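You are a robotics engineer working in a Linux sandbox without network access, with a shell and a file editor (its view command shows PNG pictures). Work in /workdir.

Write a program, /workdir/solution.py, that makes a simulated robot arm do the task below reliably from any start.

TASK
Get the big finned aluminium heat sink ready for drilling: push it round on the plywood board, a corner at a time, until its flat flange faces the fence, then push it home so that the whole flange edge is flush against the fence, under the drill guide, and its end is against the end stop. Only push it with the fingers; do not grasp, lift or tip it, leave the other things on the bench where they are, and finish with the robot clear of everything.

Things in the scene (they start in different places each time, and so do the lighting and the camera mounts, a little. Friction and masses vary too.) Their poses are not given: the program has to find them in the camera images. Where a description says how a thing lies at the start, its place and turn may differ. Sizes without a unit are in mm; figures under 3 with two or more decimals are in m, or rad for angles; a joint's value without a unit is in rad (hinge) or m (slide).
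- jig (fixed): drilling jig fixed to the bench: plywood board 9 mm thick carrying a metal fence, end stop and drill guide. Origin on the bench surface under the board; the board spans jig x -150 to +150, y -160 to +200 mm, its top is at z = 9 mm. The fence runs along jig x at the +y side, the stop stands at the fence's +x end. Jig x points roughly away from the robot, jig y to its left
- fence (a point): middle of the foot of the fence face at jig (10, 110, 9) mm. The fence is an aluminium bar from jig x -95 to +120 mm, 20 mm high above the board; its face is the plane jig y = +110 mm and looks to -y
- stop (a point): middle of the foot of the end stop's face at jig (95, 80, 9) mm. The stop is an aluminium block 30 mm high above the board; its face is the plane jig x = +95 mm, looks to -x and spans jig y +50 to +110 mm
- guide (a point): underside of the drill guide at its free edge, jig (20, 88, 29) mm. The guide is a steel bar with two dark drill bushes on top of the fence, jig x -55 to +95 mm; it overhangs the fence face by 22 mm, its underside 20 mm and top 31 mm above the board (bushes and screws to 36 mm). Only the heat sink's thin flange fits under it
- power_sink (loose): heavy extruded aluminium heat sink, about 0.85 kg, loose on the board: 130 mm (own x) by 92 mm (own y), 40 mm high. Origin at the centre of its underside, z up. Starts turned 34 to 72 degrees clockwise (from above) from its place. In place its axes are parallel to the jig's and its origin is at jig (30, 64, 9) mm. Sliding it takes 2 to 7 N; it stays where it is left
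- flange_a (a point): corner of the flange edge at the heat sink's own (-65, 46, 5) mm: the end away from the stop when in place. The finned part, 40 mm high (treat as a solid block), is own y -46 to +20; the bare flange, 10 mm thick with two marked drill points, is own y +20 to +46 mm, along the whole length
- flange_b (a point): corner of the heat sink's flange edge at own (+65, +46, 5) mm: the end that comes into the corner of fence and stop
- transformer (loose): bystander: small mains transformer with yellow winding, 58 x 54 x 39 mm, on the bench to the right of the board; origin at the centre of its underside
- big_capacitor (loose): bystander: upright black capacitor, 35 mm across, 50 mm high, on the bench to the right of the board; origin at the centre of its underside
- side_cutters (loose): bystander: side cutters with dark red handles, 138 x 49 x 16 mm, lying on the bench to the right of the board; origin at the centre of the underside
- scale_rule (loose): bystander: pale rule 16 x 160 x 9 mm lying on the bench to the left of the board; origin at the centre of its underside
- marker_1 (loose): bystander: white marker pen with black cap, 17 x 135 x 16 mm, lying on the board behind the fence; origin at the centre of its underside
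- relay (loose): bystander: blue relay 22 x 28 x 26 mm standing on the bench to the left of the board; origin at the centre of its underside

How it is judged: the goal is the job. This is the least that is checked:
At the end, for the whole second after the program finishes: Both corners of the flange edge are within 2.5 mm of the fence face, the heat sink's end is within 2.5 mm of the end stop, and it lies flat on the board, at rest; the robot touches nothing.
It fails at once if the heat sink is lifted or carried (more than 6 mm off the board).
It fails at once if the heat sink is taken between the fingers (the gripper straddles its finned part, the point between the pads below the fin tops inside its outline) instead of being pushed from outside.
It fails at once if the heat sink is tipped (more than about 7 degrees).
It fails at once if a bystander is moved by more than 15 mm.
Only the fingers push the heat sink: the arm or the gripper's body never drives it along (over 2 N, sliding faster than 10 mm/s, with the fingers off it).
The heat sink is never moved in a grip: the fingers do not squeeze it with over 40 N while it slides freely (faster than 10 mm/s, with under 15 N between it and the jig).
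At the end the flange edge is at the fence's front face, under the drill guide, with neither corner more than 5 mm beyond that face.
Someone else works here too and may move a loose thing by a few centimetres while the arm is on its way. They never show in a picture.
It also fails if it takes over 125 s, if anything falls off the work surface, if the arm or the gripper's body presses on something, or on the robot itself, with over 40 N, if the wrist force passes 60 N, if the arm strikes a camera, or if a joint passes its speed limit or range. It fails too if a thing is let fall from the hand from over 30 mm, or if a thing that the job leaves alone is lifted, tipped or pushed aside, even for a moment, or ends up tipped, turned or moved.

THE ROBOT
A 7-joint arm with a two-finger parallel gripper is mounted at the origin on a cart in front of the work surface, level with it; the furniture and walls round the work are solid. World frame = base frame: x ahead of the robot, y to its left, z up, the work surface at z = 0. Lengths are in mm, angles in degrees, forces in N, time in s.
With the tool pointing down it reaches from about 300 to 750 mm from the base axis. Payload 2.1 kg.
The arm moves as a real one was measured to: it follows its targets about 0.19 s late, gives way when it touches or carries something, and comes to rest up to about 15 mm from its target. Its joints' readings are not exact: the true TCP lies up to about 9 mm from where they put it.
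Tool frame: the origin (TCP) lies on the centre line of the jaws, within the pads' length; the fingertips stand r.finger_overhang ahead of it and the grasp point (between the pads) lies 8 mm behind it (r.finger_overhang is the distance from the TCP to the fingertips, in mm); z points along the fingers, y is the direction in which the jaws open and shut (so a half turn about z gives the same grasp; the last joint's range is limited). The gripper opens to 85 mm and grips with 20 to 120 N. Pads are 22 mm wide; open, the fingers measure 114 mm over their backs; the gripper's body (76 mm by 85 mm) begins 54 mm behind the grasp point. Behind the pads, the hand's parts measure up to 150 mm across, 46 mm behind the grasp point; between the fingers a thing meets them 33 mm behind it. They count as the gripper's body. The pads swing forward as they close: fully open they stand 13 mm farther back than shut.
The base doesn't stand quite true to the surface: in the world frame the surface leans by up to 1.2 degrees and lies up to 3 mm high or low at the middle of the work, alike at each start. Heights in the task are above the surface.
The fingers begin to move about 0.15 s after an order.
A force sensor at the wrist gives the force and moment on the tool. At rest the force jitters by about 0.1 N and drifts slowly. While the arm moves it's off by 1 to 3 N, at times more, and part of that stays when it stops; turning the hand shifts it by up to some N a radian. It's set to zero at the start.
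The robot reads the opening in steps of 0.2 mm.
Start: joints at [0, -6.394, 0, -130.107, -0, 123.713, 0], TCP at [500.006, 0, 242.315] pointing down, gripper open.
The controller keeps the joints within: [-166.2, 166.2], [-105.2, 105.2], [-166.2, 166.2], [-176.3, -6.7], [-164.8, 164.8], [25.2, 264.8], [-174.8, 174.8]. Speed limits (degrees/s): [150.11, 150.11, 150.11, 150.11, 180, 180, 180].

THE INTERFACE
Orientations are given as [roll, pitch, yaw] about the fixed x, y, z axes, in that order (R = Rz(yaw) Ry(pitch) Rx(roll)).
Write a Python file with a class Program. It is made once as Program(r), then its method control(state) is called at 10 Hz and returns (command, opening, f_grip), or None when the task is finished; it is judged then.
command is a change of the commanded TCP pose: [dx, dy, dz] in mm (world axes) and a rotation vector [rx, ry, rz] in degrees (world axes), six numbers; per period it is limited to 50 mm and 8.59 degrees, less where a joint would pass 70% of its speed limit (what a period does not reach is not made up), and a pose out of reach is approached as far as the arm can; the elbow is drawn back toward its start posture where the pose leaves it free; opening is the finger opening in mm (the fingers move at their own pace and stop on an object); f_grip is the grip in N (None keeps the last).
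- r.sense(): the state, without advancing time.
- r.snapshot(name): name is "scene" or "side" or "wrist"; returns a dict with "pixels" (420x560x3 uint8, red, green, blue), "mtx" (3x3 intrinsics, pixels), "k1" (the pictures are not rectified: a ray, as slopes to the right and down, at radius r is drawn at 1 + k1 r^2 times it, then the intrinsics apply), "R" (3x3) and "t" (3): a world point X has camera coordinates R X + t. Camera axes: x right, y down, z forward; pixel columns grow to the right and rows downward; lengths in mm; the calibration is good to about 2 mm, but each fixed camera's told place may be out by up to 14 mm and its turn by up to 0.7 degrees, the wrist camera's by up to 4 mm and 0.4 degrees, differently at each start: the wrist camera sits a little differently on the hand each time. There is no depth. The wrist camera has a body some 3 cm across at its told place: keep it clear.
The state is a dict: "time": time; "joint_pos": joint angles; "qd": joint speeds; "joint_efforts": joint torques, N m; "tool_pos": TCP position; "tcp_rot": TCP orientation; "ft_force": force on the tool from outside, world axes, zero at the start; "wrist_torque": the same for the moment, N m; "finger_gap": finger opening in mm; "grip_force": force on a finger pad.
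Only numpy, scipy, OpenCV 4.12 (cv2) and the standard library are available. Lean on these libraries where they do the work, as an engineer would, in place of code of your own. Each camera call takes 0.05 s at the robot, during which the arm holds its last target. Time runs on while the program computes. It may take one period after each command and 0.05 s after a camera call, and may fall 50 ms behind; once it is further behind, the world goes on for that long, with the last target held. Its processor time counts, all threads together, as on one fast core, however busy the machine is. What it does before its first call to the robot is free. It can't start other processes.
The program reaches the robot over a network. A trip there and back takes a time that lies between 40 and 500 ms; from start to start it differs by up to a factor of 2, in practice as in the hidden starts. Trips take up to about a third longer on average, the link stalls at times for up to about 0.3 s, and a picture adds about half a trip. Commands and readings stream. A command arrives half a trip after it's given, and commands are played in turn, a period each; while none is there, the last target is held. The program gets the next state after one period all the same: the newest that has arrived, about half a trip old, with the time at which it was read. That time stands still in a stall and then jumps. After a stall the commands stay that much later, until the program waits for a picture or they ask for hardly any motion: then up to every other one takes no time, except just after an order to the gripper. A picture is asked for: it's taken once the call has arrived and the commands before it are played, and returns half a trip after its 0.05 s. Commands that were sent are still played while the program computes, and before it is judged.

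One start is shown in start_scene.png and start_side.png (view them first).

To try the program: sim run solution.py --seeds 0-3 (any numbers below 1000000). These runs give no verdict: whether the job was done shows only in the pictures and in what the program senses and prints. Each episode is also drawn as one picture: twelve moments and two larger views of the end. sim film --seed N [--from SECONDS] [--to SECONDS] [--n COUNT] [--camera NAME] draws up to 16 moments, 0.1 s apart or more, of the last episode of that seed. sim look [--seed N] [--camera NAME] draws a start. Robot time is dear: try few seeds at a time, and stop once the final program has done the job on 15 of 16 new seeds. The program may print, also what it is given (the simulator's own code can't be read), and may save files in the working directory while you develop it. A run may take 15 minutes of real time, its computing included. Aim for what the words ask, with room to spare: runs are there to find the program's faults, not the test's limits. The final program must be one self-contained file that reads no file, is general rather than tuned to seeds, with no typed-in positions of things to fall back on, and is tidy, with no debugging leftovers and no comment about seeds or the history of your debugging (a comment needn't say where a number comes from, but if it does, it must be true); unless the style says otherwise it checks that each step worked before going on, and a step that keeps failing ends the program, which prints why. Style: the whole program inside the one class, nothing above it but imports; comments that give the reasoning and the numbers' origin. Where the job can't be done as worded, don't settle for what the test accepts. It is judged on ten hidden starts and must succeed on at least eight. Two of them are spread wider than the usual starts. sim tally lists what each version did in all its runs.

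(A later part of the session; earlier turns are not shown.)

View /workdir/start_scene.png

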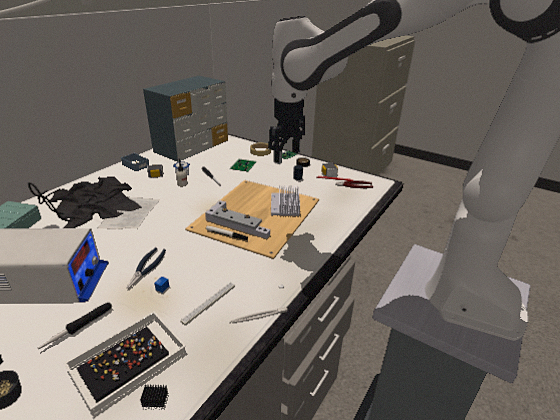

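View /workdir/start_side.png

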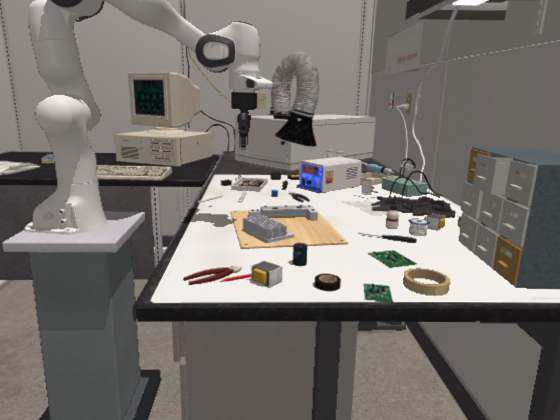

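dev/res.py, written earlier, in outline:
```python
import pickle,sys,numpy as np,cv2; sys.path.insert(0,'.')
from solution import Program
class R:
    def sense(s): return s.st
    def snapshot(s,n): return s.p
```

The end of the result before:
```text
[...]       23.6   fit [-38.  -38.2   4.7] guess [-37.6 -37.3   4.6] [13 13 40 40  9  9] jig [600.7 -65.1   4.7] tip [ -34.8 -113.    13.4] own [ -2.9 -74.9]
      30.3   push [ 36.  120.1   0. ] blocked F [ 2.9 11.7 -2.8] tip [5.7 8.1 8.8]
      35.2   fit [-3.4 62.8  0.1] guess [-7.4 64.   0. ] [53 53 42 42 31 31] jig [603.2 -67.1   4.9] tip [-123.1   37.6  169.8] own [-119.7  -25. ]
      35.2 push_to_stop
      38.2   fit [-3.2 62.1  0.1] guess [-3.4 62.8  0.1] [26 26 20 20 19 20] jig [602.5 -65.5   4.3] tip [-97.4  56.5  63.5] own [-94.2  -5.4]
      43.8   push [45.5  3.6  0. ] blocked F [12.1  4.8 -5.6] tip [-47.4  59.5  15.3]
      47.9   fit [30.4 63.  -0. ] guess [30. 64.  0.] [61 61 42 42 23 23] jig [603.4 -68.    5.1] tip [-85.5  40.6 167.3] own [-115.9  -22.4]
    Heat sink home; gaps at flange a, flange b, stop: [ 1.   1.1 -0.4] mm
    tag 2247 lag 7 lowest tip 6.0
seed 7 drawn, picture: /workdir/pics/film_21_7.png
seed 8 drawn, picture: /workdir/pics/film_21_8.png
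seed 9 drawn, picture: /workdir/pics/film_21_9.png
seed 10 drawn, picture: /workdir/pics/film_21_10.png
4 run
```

```bash
cd /workdir; cat > dev/pert.py <<'E'
import sys; sys.path.insert(0,'dev')
from res import *
rng=np.random.default_rng(0); N=[0,0,0]
for tag in sys.argv[1:]:
    sh,r,P=load(tag); P.surveyed=[f for _,_,f in sh if f][0][0]
    for p,st,f in sh:
        if not f or st['tool_pos'][2]>230: continue
        r.p=p;r.st=st; chk=st['tool_pos'][2]>160
        for n in range(8):
            a=rng.uniform(0,6.28); d=rng.uniform(12,45); g=f[1]+[d*np.cos(a),d*np.sin(a),rng.normal(0,.08)]
            if P.place(g,P.FLANGE_CORNERS)[:,1].max()>113: continue
            P.jig=f[0]; ok=P.look(g,*((4,6) if chk else (1,0)))
            e=P.sink-f[1] if ok else None
            if not ok: N[0]+=1
            elif np.abs(e[:2]).max()<4 and abs(e[2])<.03: N[1]+=1
            else: N[2]+=1; print(tag,'%.1f z%.0f'%(st['time'],st['tool_pos'][2]),'off',(g-f[1])*[1,1,57],'err',e*[1,1,57])
print('rejected, recovered, false',N)
E
python3 dev/pert.py 2243 2248 2245 2247
cat > dev/fault.txt <<'E'
_np=Program.next_push; _look=Program.look
def _look2(s,*a,**k):
    ok=_look(s,*a,**k); s.n=getattr(s,'n',0)+1
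    if MODE==0 and s.n==1: s.say('FAULT belief'); s.sink=s.sink+[6,5,0]; s.jig=(s.jig[0],s.jig[1]+[22,20,0])
    return ok
def _next(s):
    s.m=getattr(s,'m',0)+1
    if MODE==1 and s.m==1:
        s.say('FAULT shove +x'); yield from s.set_down((8,-46),(0,1)); yield from s.push(s.turn(s.sink[2])[:,1]*85,speed=35); yield from s.survey(); return
    if MODE==2 and s.m==2:
        s.say('FAULT overturn'); yield from s.set_down((50,-46),(0,1)); yield from s.push(s.turn(s.sink[2])[:,1]*75,speed=35); yield from s.survey(); return
    if MODE==3 and s.m==2:
        s.say('FAULT onto stop'); yield from s.push_along(45); return
    yield from _np(s)
Program.next_push=_next; Program.look=_look2
E
for m in 0 1 2 3; do (cat solution.py dev/wrap.txt; echo "MODE=$m"; cat dev/fault.txt) > dev/f$m.py; done
sim run dev/f0.py --seeds 11; sim run dev/f1.py --seeds 18; sim run dev/f2.py --seeds 12; sim run dev/f3.py --seeds 6
```

```text
rejected, recovered, false [136, 108, 0]
seed 11: ran (55.06 s, 0.92 s of it while the program computed)
  peaks (forces smoothed over 0.04 s; joint_speed as a share of its limit): {'wrist_N': 15.93, 'joint_speed': 0.32}
  printed:
       0.9 survey
       4.5   fit [-45.5 -46.1 -63.8] guess [-45.9 -45.8 -62. ] [119 119  78  78  18  18] jig [524.1 -21.4   5.2] tip [-18.1 -60.8 262. ] own [25.3 18.1]
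       4.5 push_round
       7.9   fit [-46.1 -45.4 -64. ] guess [-45.5 -46.1 -63.8] [31 31 75 75  6  6] jig [520.9 -15.9   6.2] tip [ -90.9 -128.8   64.9] own [ 55.3 -76.8]
       7.9 FAULT belief
      10.6   fit [-45.3 -36.5 -66.8] guess [-40.1 -40.4 -64. ] [12 18  5 55  3  6] jig [528.5  -6.2  15.2] tip [ -75.3 -112.1    9.1] own [ 57.7 -57.3]
      10.6 survey
      14.2   fit [-34.7 -34.6 -51.8] guess [-35.1 -34.  -50. ] [116 116  69  69  18  18] jig [524.2 -21.5   4.8] tip [ -8.  -40.1 260.9] own [20.9 17.6]
      14.2 push_round
      17.6   fit [-35.2 -33.7 -52.2] guess [-34.7 -34.6 -51.8] [32 32 67 67  6  6] jig [520.6 -16.5   5.7] tip [ -62.1 -126.    64.7] own [ 56.4 -77.9]
      19.9   fit [-34.7 -34.  -52. ] guess [-35.2 -33.7 -52.2] [22 22 57 57  5  5] jig [519.7 -15.2   5.8] tip [ -63.8 -122.1   19.3] own [ 51.6 -77.1]
      20.3   push [10.2  8.   0. ]  F [ 0.1  0.  -0.2] tip [ -63.4 -121.2   19.3]
      21.8   push [46.8 16.4  0. ]  F [ 1.4  0.7 -0.8] tip [ -19.3 -104.    15. ]
      22.9   fit [-23.4 -26.9 -27.7] guess [-15.5 -20.8 -28.4] [ 6  6 44 44  7  7] jig [519.8 -14.1   5.7] tip [  -7.7 -100.1   14.4] own [ 47.9 -57.6]
      24.5   push [35.9 34.3  0. ]  F [ 0.4  0.  -0.1] tip [ 19.4 -72.7  15.1]
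      25.5   fit [-15.2  -6.4  -1.7] guess [-11.3  -6.9  -4. ] [20 21 57 57 29 29] jig [518.9 -16.6   6. ] tip [ 28.8 -62.8  14.6] own [ 45.6 -55.1]
      27.0 push_to_fence False
      29.3   fit [-17.5  -6.8  -1.4] guess [-15.2  -6.4  -1.7] [40 45 89 89 14 14] jig [521.4 -16.4   5.6] tip [-20.6 -78.1  64.5] own [ -1.4 -71.3]
      31.7   fit [-18.4  -8.1  -1.1] guess [-17.5  -6.8  -1.4] [ 2  2 38 38 10 10] jig [521.8 -14.3   6.3] tip [-21.3 -81.4  14.7] own [ -1.4 -73.4]
      37.1   push [26.  86.6  0. ] blocked F [ 2.9 11.9 -2.4] tip [9.2 7.9 9.2]
      41.6   fit [ 6.2 62.4  0.1] guess [ 3.2 64.   0. ] [54 54 42 42 31 31] jig [524.8 -17.2   6.6] tip [-114.4   36.   170.4] own [-120.7  -26.1]
      41.6 push_to_stop
      44.1   fit [ 6.2 63.   0.7] guess [ 6.2 62.4  0.1] [29 29 20 20 20 20] jig [522.9 -16.    6.6] tip [-87.3  57.   63.2] own [-93.5  -4.8]
      49.4   push [35.6  2.8  0. ] blocked F [12.2  1.3 -4.9] tip [-51.2  64.5  14. ]
      53.6   fit [30.4 62.9  0.1] guess [30. 64.  0.] [62 62 42 42 23 23] jig [525.2 -18.    6.7] tip [-91.3  37.  169.1] own [-121.7  -25.7]
    Heat sink home; gaps at flange a, flange b, stop: [ 1.2  1.  -0.4] mm
    tag 2344 lag 6 lowest tip 6.1
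seed 11 drawn, picture: /workdir/pics/film_22_11.png
1 run
seed 18: ran (60.48 s, 0.82 s of it while the program computed)
  peaks (forces smoothed over 0.04 s; joint_speed as a share of its limit): {'wrist_N': 17.04, 'joint_speed': 0.35}
  printed:
       1.3 survey
       5.0   fit [-20.9 -56.6 -49.8] guess [-21.4 -56.1 -50. ] [119 120  70  70  18  18] jig [531.1  60.6   9.1] tip [-20.  -63.  258.5] own [ 5.4 -3.4]
       5.0 FAULT shove +x
       8.7   fit [-21.7 -56.3 -50. ] guess [-20.9 -56.6 -49.8] [29 29 81 81  6  6] jig [528.6  65.1  10.5] tip [ -75.8 -117.3   60.3] own [ 11.9 -80.7]
      11.4   fit [-21.6 -56.6 -49.9] guess [-21.7 -56.3 -50. ] [20 20 62 62  5  5] jig [528.3  66.2  10.7] tip [ -75.5 -113.2   16.2] own [  8.7 -77.7]
      13.9   push [65.  54.7  0. ]  F [ 1.4  2.  -1.4] tip [-23.4 -72.8  15.1]
      13.9 survey
      18.7   fit [ 13.7  -7.7 -32. ] guess [ 12.9  -6.8 -32. ] [119 119  85  85  16  16] jig [530.7  60.6   9.5] tip [-27.1 -65.1 255.2] own [ -4.1 -70.3]
      18.7 push_round
      22.4   fit [ 14.3  -6.7 -32.4] guess [ 13.7  -7.7 -32. ] [30 30 58 58  6  7] jig [527.1  62.8   9.2] tip [  16.7 -101.3   62.4] own [ 52.7 -78.7]
      25.1   fit [ 14.7  -5.9 -32.1] guess [ 14.3  -6.7 -32.4] [17 18 44 44  6  6] jig [526.1  63.    8.8] tip [ 17.8 -97.5  15.8] own [ 51.3 -76. ]
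      25.5   push [ 6.9 11.   0. ]  F [0.2 0.1 0.2] tip [ 17.8 -97.4  15.9]
      27.0   push [32.7 37.4  0. ]  F [ 0.7  1.4 -1.1] tip [ 49.7 -63.7  15.3]
      28.4   fit [18.1 12.2 -8.1] guess [23.3 19.7 -9.3] [18 19 52 52  8  8] jig [526.9  63.9   9.5] tip [ 58.6 -50.2  14.9] own [ 48.9 -56.1]
      29.1   push [ 4.9 19.4  0. ]  F [-0.4  2.3 -0.9] tip [ 59.3 -47.7  14.9]
      30.5   fit [14.  24.   1.5] guess [15.7 24.7  0.4] [17 18 53 53 29 29] jig [527.   63.8   9.9] tip [ 62.8 -29.9  14.4] own [ 47.3 -55.2]
      31.9 push_to_fence True
      34.4   fit [13.6 24.2  1.5] guess [14.  24.   1.5] [27 28 89 89 14 14] jig [527.7  63.6  10. ] tip [ 14.2 -49.   60.3] own [ -1.3 -73.2]
      37.1   fit [14.1 24.   1.8] guess [13.6 24.2  1.5] [19 20 37 37 10 10] jig [526.6  64.8  10.6] tip [ 14.9 -48.5  13.3] own [ -1.6 -72.5]
      41.5   push [ 0.  54.9  0. ] blocked F [ 3.6 12.4 -6.8] tip [17.7  9.4 10. ]
      46.4   fit [14.8 62.8 -0.2] guess [14.1 64.   0. ] [59 59 42 42 23 23] jig [532.   63.8  11. ] tip [-105.4   32.4  166.5] own [-120.1  -30.7]
      46.4 push_to_stop
      49.2   fit [14.7 64.   0.5] guess [14.8 62.8 -0.2] [35 35 19 19 10 10] jig [530.2  64.8  11.7] tip [-77.5  57.6  60.8] own [-92.3  -5.8]
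      54.5   push [28.4  2.3  0. ] blocked F [12.1  3.1 -6.5] tip [-50.7  63.3  15.3]
      59.0   fit [30.3 63.1 -0.1] guess [30. 64.  0.] [63 63 42 42 23 23] jig [531.8  63.1  10.7] tip [-89.5  34.6 167.3] own [-119.9  -28.6]
    Heat sink home; gaps at flange a, flange b, stop: [ 0.8  1.  -0.4] mm
    tag 2363 lag 8 lowest tip 5.2
seed 18 drawn, picture: /workdir/pics/film_23_18.png
1 run
seed 12: ran (81.44 s, 1.02 s of it while the program computed)
  peaks (forces smoothed over 0.04 s; joint_speed as a share of its limit): {'wrist_N': 16.25, 'joint_speed': 0.26}
  printed:
       1.0 survey
       4.3   fit [-25.6 -42.6 -38.1] guess [-25.6 -42.4 -38. ] [120 120  79  79  18  18] jig [ 543.  -161.     8.4] tip [-17.8 -69.1 263.3] own [ 22.5 -16.1]
       4.3 push_round
       7.7   fit [-24.9 -41.5 -38.4] guess [-25.6 -42.6 -38.1] [51 51 63 63  6  6] jig [ 541.5 -157.3    7.5] tip [ -32.  -135.8   66.1] own [ 53.  -78.2]
      10.1   fit [-25.7 -41.9 -38.5] guess [-24.9 -41.5 -38.4] [19 19 51 51  5  5] jig [ 542.1 -155.4    8.2] tip [ -34.9 -134.3   16.8] own [ 50.3 -78. ]
      10.7   push [ 9.  11.3  0. ]  F [ 0.2  0.1 -0.3] tip [ -33.2 -132.2   16.7]
      12.1   push [41.7 27.   0. ]  F [ 0.9  0.8 -1.2] tip [   0.3 -108.3   14.6]
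      13.3   fit [-13.8 -32.6 -14.8] guess [-10.2 -24.6 -14.8] [19 19 37 37  8  8] jig [ 541.4 -154.6    9. ] tip [  15.  -102.5   10.9] own [ 45.6 -60.2]
      14.3   push [19.5 25.2  0. ]  F [0.5 1.2 0.5] tip [ 26.6 -85.4  11.2]
      15.4   fit [-11.5 -18.6   3.2] guess [ -8.1 -18.8   0.3] [17 17 53 53 18 18] jig [ 541.9 -154.5    9.5] tip [ 33.1 -75.5  10.8] own [ 41.3 -59.3]
      17.1 FAULT overturn
      19.2   fit [-12.1 -17.7   3.2] guess [-11.5 -18.6   3.2] [24 25 90 90 37 37] jig [ 542.2 -156.9    9.4] tip [ 38.5 -82.1  63.7] own [ 47.  -67.2]
      21.5   fit [-11.9 -16.6   3.2] guess [-12.1 -17.7   3.2] [17 17 31 31 30 30] jig [ 542.  -156.8    9.2] tip [ 41.7 -84.9  17.1] own [ 49.7 -71.2]
      23.7   push [-4.2 74.9  0. ]  F [-1.2  1.5  0.4] tip [ 40.6 -33.6  12.2]
      23.7 survey
      28.6   fit [-35.    9.7  27.8] guess [-34.2  10.4  28. ] [116 116  85  87  14  14] jig [ 543.5 -160.9    8.8] tip [-29.1 -61.7 259.4] own [-28.1 -65.9]
      28.6 push_round
      31.8   fit [-35.6  10.3  28. ] guess [-35.    9.7  27.8] [31 31 60 60  5  5] jig [ 543.7 -156.2    8.8] tip [-46.2 -85.5  64.3] own [-54.3 -79.6]
      34.2   fit [-35.6  10.   28.2] guess [-35.6  10.3  28. ] [17 17 51 51  5  5] jig [ 543.8 -154.8    9.1] tip [-44.3 -81.7  17.6] own [-50.9 -76.8]
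      34.8   push [-6.7 12.5  0. ]  F [-0.5  0.2 -0.4] tip [-44.3 -80.2  16.7]
      36.2   push [-36.2  34.    0. ]  F [-0.6  0.2  0.6] tip [-72.9 -50.3  13.2]
      37.5   fit [-42.1  23.9   6.2] guess [-47.8  29.8   4.5] [13 13 62 62 14 14] jig [ 544.5 -155.     9.9] tip [-84.  -40.3  14.8] own [-48.6 -59.3]
      38.0   push [-5.6 12.8  0. ]  F [0.3 1.5 0.1] tip [-84.1 -40.2  14.8]
      39.1   fit [-41.8  30.5  -1.4] guess [-42.3  31.5  -0.2] [13 13 78 78 14 14] jig [ 544.8 -155.    10. ] tip [-90.1 -27.6  14.6] own [-46.9 -59.2]
      40.6 push_to_fence True
      43.4   fit [-41.6  28.7  -1.5] guess [-41.8  30.5  -1.4] [67 67 88 88 14 14] jig [ 544.4 -155.3    9.3] tip [-42.5 -39.9  64.4] own [  0.8 -68.6]
      45.8   fit [-42.   28.2  -1.2] guess [-41.6  28.7  -1.5] [13 13 37 37 11 11] jig [ 544.6 -153.7    9.8] tip [-42.9 -43.6  15.2] own [  0.6 -71.8]
      50.4   push [ 0.  50.8  0. ] blocked F [-0.4 12.3  3.6] tip [-42.9   4.9   7.8]
      55.4   fit [-44.7  63.4  -0.2] guess [-42.  64.   0.] [53 53 44 44 32 32] jig [ 545.7 -157.2    9.8] tip [-132.6   39.7  170.3] own [-87.8 -24.1]
      55.4 push_along 29.71261884706518
      58.0   fit [-44.5  66.7   0. ] guess [-44.7  63.4  -0.2] [17 17 25 25 20 20] jig [ 545.8 -157.    10.9] tip [-138.5   57.6   62. ] own [-94.1  -9. ]
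      61.4   push [46.7  0.   0. ]  F [ 2.7 -0.2 -1.9] tip [-105.4   56.8   16. ]
      61.4 survey
      66.3   fit [-13.7  63.3   0.2] guess [-14.1  63.4  -2. ] [82 84 85 85  5  5] jig [ 542.7 -161.     7.3] tip [-19.3 -69.  257.6] own [  -6.2 -132.2]
      66.3 push_to_stop
      70.0   fit [-12.3  62.8   0.5] guess [-13.7  63.3   0.2] [22 22 23 23 28 29] jig [ 544.5 -155.3    8.2] tip [-113.3   57.    66.4] own [-101.    -4.9]
      76.0   push [55.5  4.4  0. ] blocked F [12.4  4.5 -4. ] tip [-48.9  61.   13.4]
      80.0   fit [30.6 63.1  0. ] guess [30. 64.  0.] [61 61 42 42 23 23] jig [ 545.4 -157.7    9.2] tip [-87.9  41.9 169. ] own [-118.5  -21. ]
    Heat sink home; gaps at flange a, flange b, stop: [ 1.   0.9 -0.6] mm
    tag 2382 lag 6 lowest tip 4.4
seed 12 drawn, picture: /workdir/pics/film_24_12.png
1 run
seed 6: ran (106.83 s, 1.4 s of it while the program computed)
  peaks (forces smoothed over 0.04 s; joint_speed as a share of its limit): {'wrist_N': 4.26, 'joint_speed': 0.35}
  printed:
       0.9 survey
       4.4   fit [-19.9 -54.5 -58.8] guess [-20.5 -53.8 -62. ] [119 120  73  73  18  18] jig [551.8  43.2   9.8] tip [-21.8 -61.4 259.6] own [ 4.8 -5.2]
       4.4 push_round
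       7.9   fit [-20.9 -53.8 -59.4] guess [-19.9 -54.5 -58.8] [37 37 71 71  6  6] jig [549.   47.5   9.9] tip [ -59.  -140.4   64.2] own [ 55.1 -77. ]
      10.3   fit [-20.1 -53.9 -59.1] guess [-20.9 -53.8 -59.4] [24 26 62 62  5  5] jig [548.3  48.7   9.8] tip [ -60.6 -137.5   18.7] own [ 51.  -77.7]
      10.7   push [11.7  7.   0. ]  F [0.  0.4 0.2] tip [ -60.4 -137.2   18.8]
      12.2   push [46.1 18.5  0. ]  F [ 1.2  1.3 -2.1] tip [ -15.8 -121.7   16.9]
      13.3   fit [ -6.5 -41.4 -33.3] guess [ -0.8 -35.1 -36.3] [10 11 47 47  7  7] jig [548.2  49.3   9.8] tip [  -3.1 -115.5   15. ] own [ 43.5 -60.1]
      14.9   push [39.1 30.6  0. ]  F [ 1.2  1.  -1.1] tip [ 23.6 -90.3  14.8]
      16.1   fit [  3.2 -19.9  -6.9] guess [  7.5 -22.7  -9.7] [17 17 54 54 14 14] jig [548.1  49.5  10.3] tip [ 34.5 -82.4  13.4] own [ 38.6 -58.3]
      16.6   push [ 6.4 14.6  0. ]  F [0.5 1.7 0.5] tip [ 35.7 -81.2  13.5]
      17.8   fit [  4.9 -13.2   1.8] guess [  3.4 -11.2   0.4] [16 16 58 58  7  7] jig [548.2  49.4  10.4] tip [ 43.3 -69.5  13.4] own [ 36.6 -57.5]
      19.3 FAULT onto stop
      19.3 push_along 45
      22.4   fit [  2.9 -10.8   2.1] guess [  4.9 -13.2   1.8] [60 60 67 67 38 38] jig [551.4  49.2  12.1] tip [-95.4 -23.9  66.7] own [-98.8  -9.5]
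      26.5   push [62.   2.3  0. ]  F [ 3.2 -0.  -2.8] tip [-40.5 -18.9  16.2]
      26.5 survey
      30.8   fit [52.9 -8.3  2.8] guess [49.5 -7.8  4. ] [115 116  79  79  38  38] jig [551.6  43.1   9.9] tip [-25.8 -59.9 255.3] own [-81.1 -47.7]
      30.8 push_along -38.91748447542826
      34.7   fit [53.1 -7.9  2.7] guess [52.9 -8.3  2.8] [36 36 47 47 18 18] jig [550.7  44.   10.2] tip [145.7 -13.2  68.7] own [92.2 -9.6]
      38.5   push [-55.9  -2.6  -0. ]  F [-1.5 -0.1  1.6] tip [118.8 -12.6  10.9]
      38.5 survey
      43.9   fit [30.2 -7.3 -0.7] guess [28.1 -6.6 -2. ] [115 117  85  85  16  16] jig [551.3  43.2   9.6] tip [-24.2 -68.8 252.8] own [-53.7 -62.1]
      43.9 push_along -16.192033730914407
      47.7   fit [29.9 -6.8 -0.7] guess [30.2 -7.3 -0.7] [43 43 53 53 18 18] jig [550.6  44.3  10.3] tip [122.4 -17.1  67.7] own [92.6 -9.1]
      50.9   push [-33.2   0.4  -0. ]  F [-0.4  0.1  0.2] tip [111.3 -14.8   7. ]
      50.9 survey
      56.0   fit [27.9 -7.4 -0.9] guess [26.2 -6.7 -2. ] [117 119  85  85  16  16] jig [551.3  43.2   9.5] tip [-24.5 -68.7 252.4] own [-51.4 -62.2]
      56.0 push_along -13.947221171224381
      59.8   fit [27.7 -7.  -1. ] guess [27.9 -7.4 -0.9] [44 44 54 54 19 19] jig [550.6  44.4  10.3] tip [119.8 -18.4  68.7] own [92.3 -9.9]
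      62.9   push [-30.9   0.5  -0. ]  F [-0.3  0.4 -0.2] tip [111.7 -15.    8.7]
      62.9 survey
      68.0   fit [27.4 -7.4 -1. ] guess [25.7 -6.6 -2. ] [117 119  85  85  16  16] jig [551.3  43.2   9.6] tip [-24.6 -69.4 252.5] own [-50.9 -63. ]
      68.0 push_along -13.375308012645519
      71.8   fit [27.3 -6.9 -1. ] guess [27.4 -7.4 -1. ] [45 45 54 54 19 19] jig [550.5  44.3  10.3] tip [119.7 -17.6  69.5] own [92.6 -9.1]
      74.9   push [-30.4   0.5  -0. ]  F [-0.4 -0.1  0.3] tip [111.4 -15.3  10.1]
      74.9 survey
      80.0   fit [26.8 -7.4 -1. ] guess [25.5 -6.6 -2. ] [117 118  85  85  16  16] jig [551.4  43.2   9.8] tip [-25.4 -68.8 252.5] own [-51.2 -62.3]
      80.0 push_along -12.841494350453623
      84.0   fit [26.9 -6.9 -1.1] guess [26.8 -7.4 -1. ] [45 45 54 54 19 19] jig [550.5  44.3  10.4] tip [118.6 -18.4  68.2] own [91.9 -9.8]
      86.9   push [-29.8   0.6  -0. ]  F [ 0.4 -0.   0.5] tip [113.3 -15.3  10.5]
      86.9 survey
      92.1   fit [26.8 -7.4 -1. ] guess [25.3 -6.5 -2. ] [117 119  85  85  16  16] jig [551.4  43.2   9.9] tip [-24.9 -69.7 252. ] own [-50.5 -63.3]
      92.1 push_along -12.77264142084039
      95.9   fit [26.7 -7.  -1.1] guess [26.8 -7.4 -1. ] [45 45 54 54 19 19] jig [550.6  44.3  10.4] tip [119.1 -17.9  69.3] own [92.6 -9.2]
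      98.8   push [-29.8   0.6  -0. ]  F [-0.5  0.1  0.1] tip [114.  -15.7  13.5]
      98.8 survey
     104.2   fit [26.7 -7.4 -1. ] guess [25.2 -6.5 -2. ] [117 118  85  85  16  16] jig [551.4  43.3   9.8] tip [-26.4 -69.5 252.5] own [-52. -63.]
    Stopped: four tries in a row did not move the heat sink; gaps [70.3 72.6  2.5] mm
    tag 2401 lag 6 lowest tip 4.6
seed 6 drawn, picture: /workdir/pics/film_25_6.png
1 run
```

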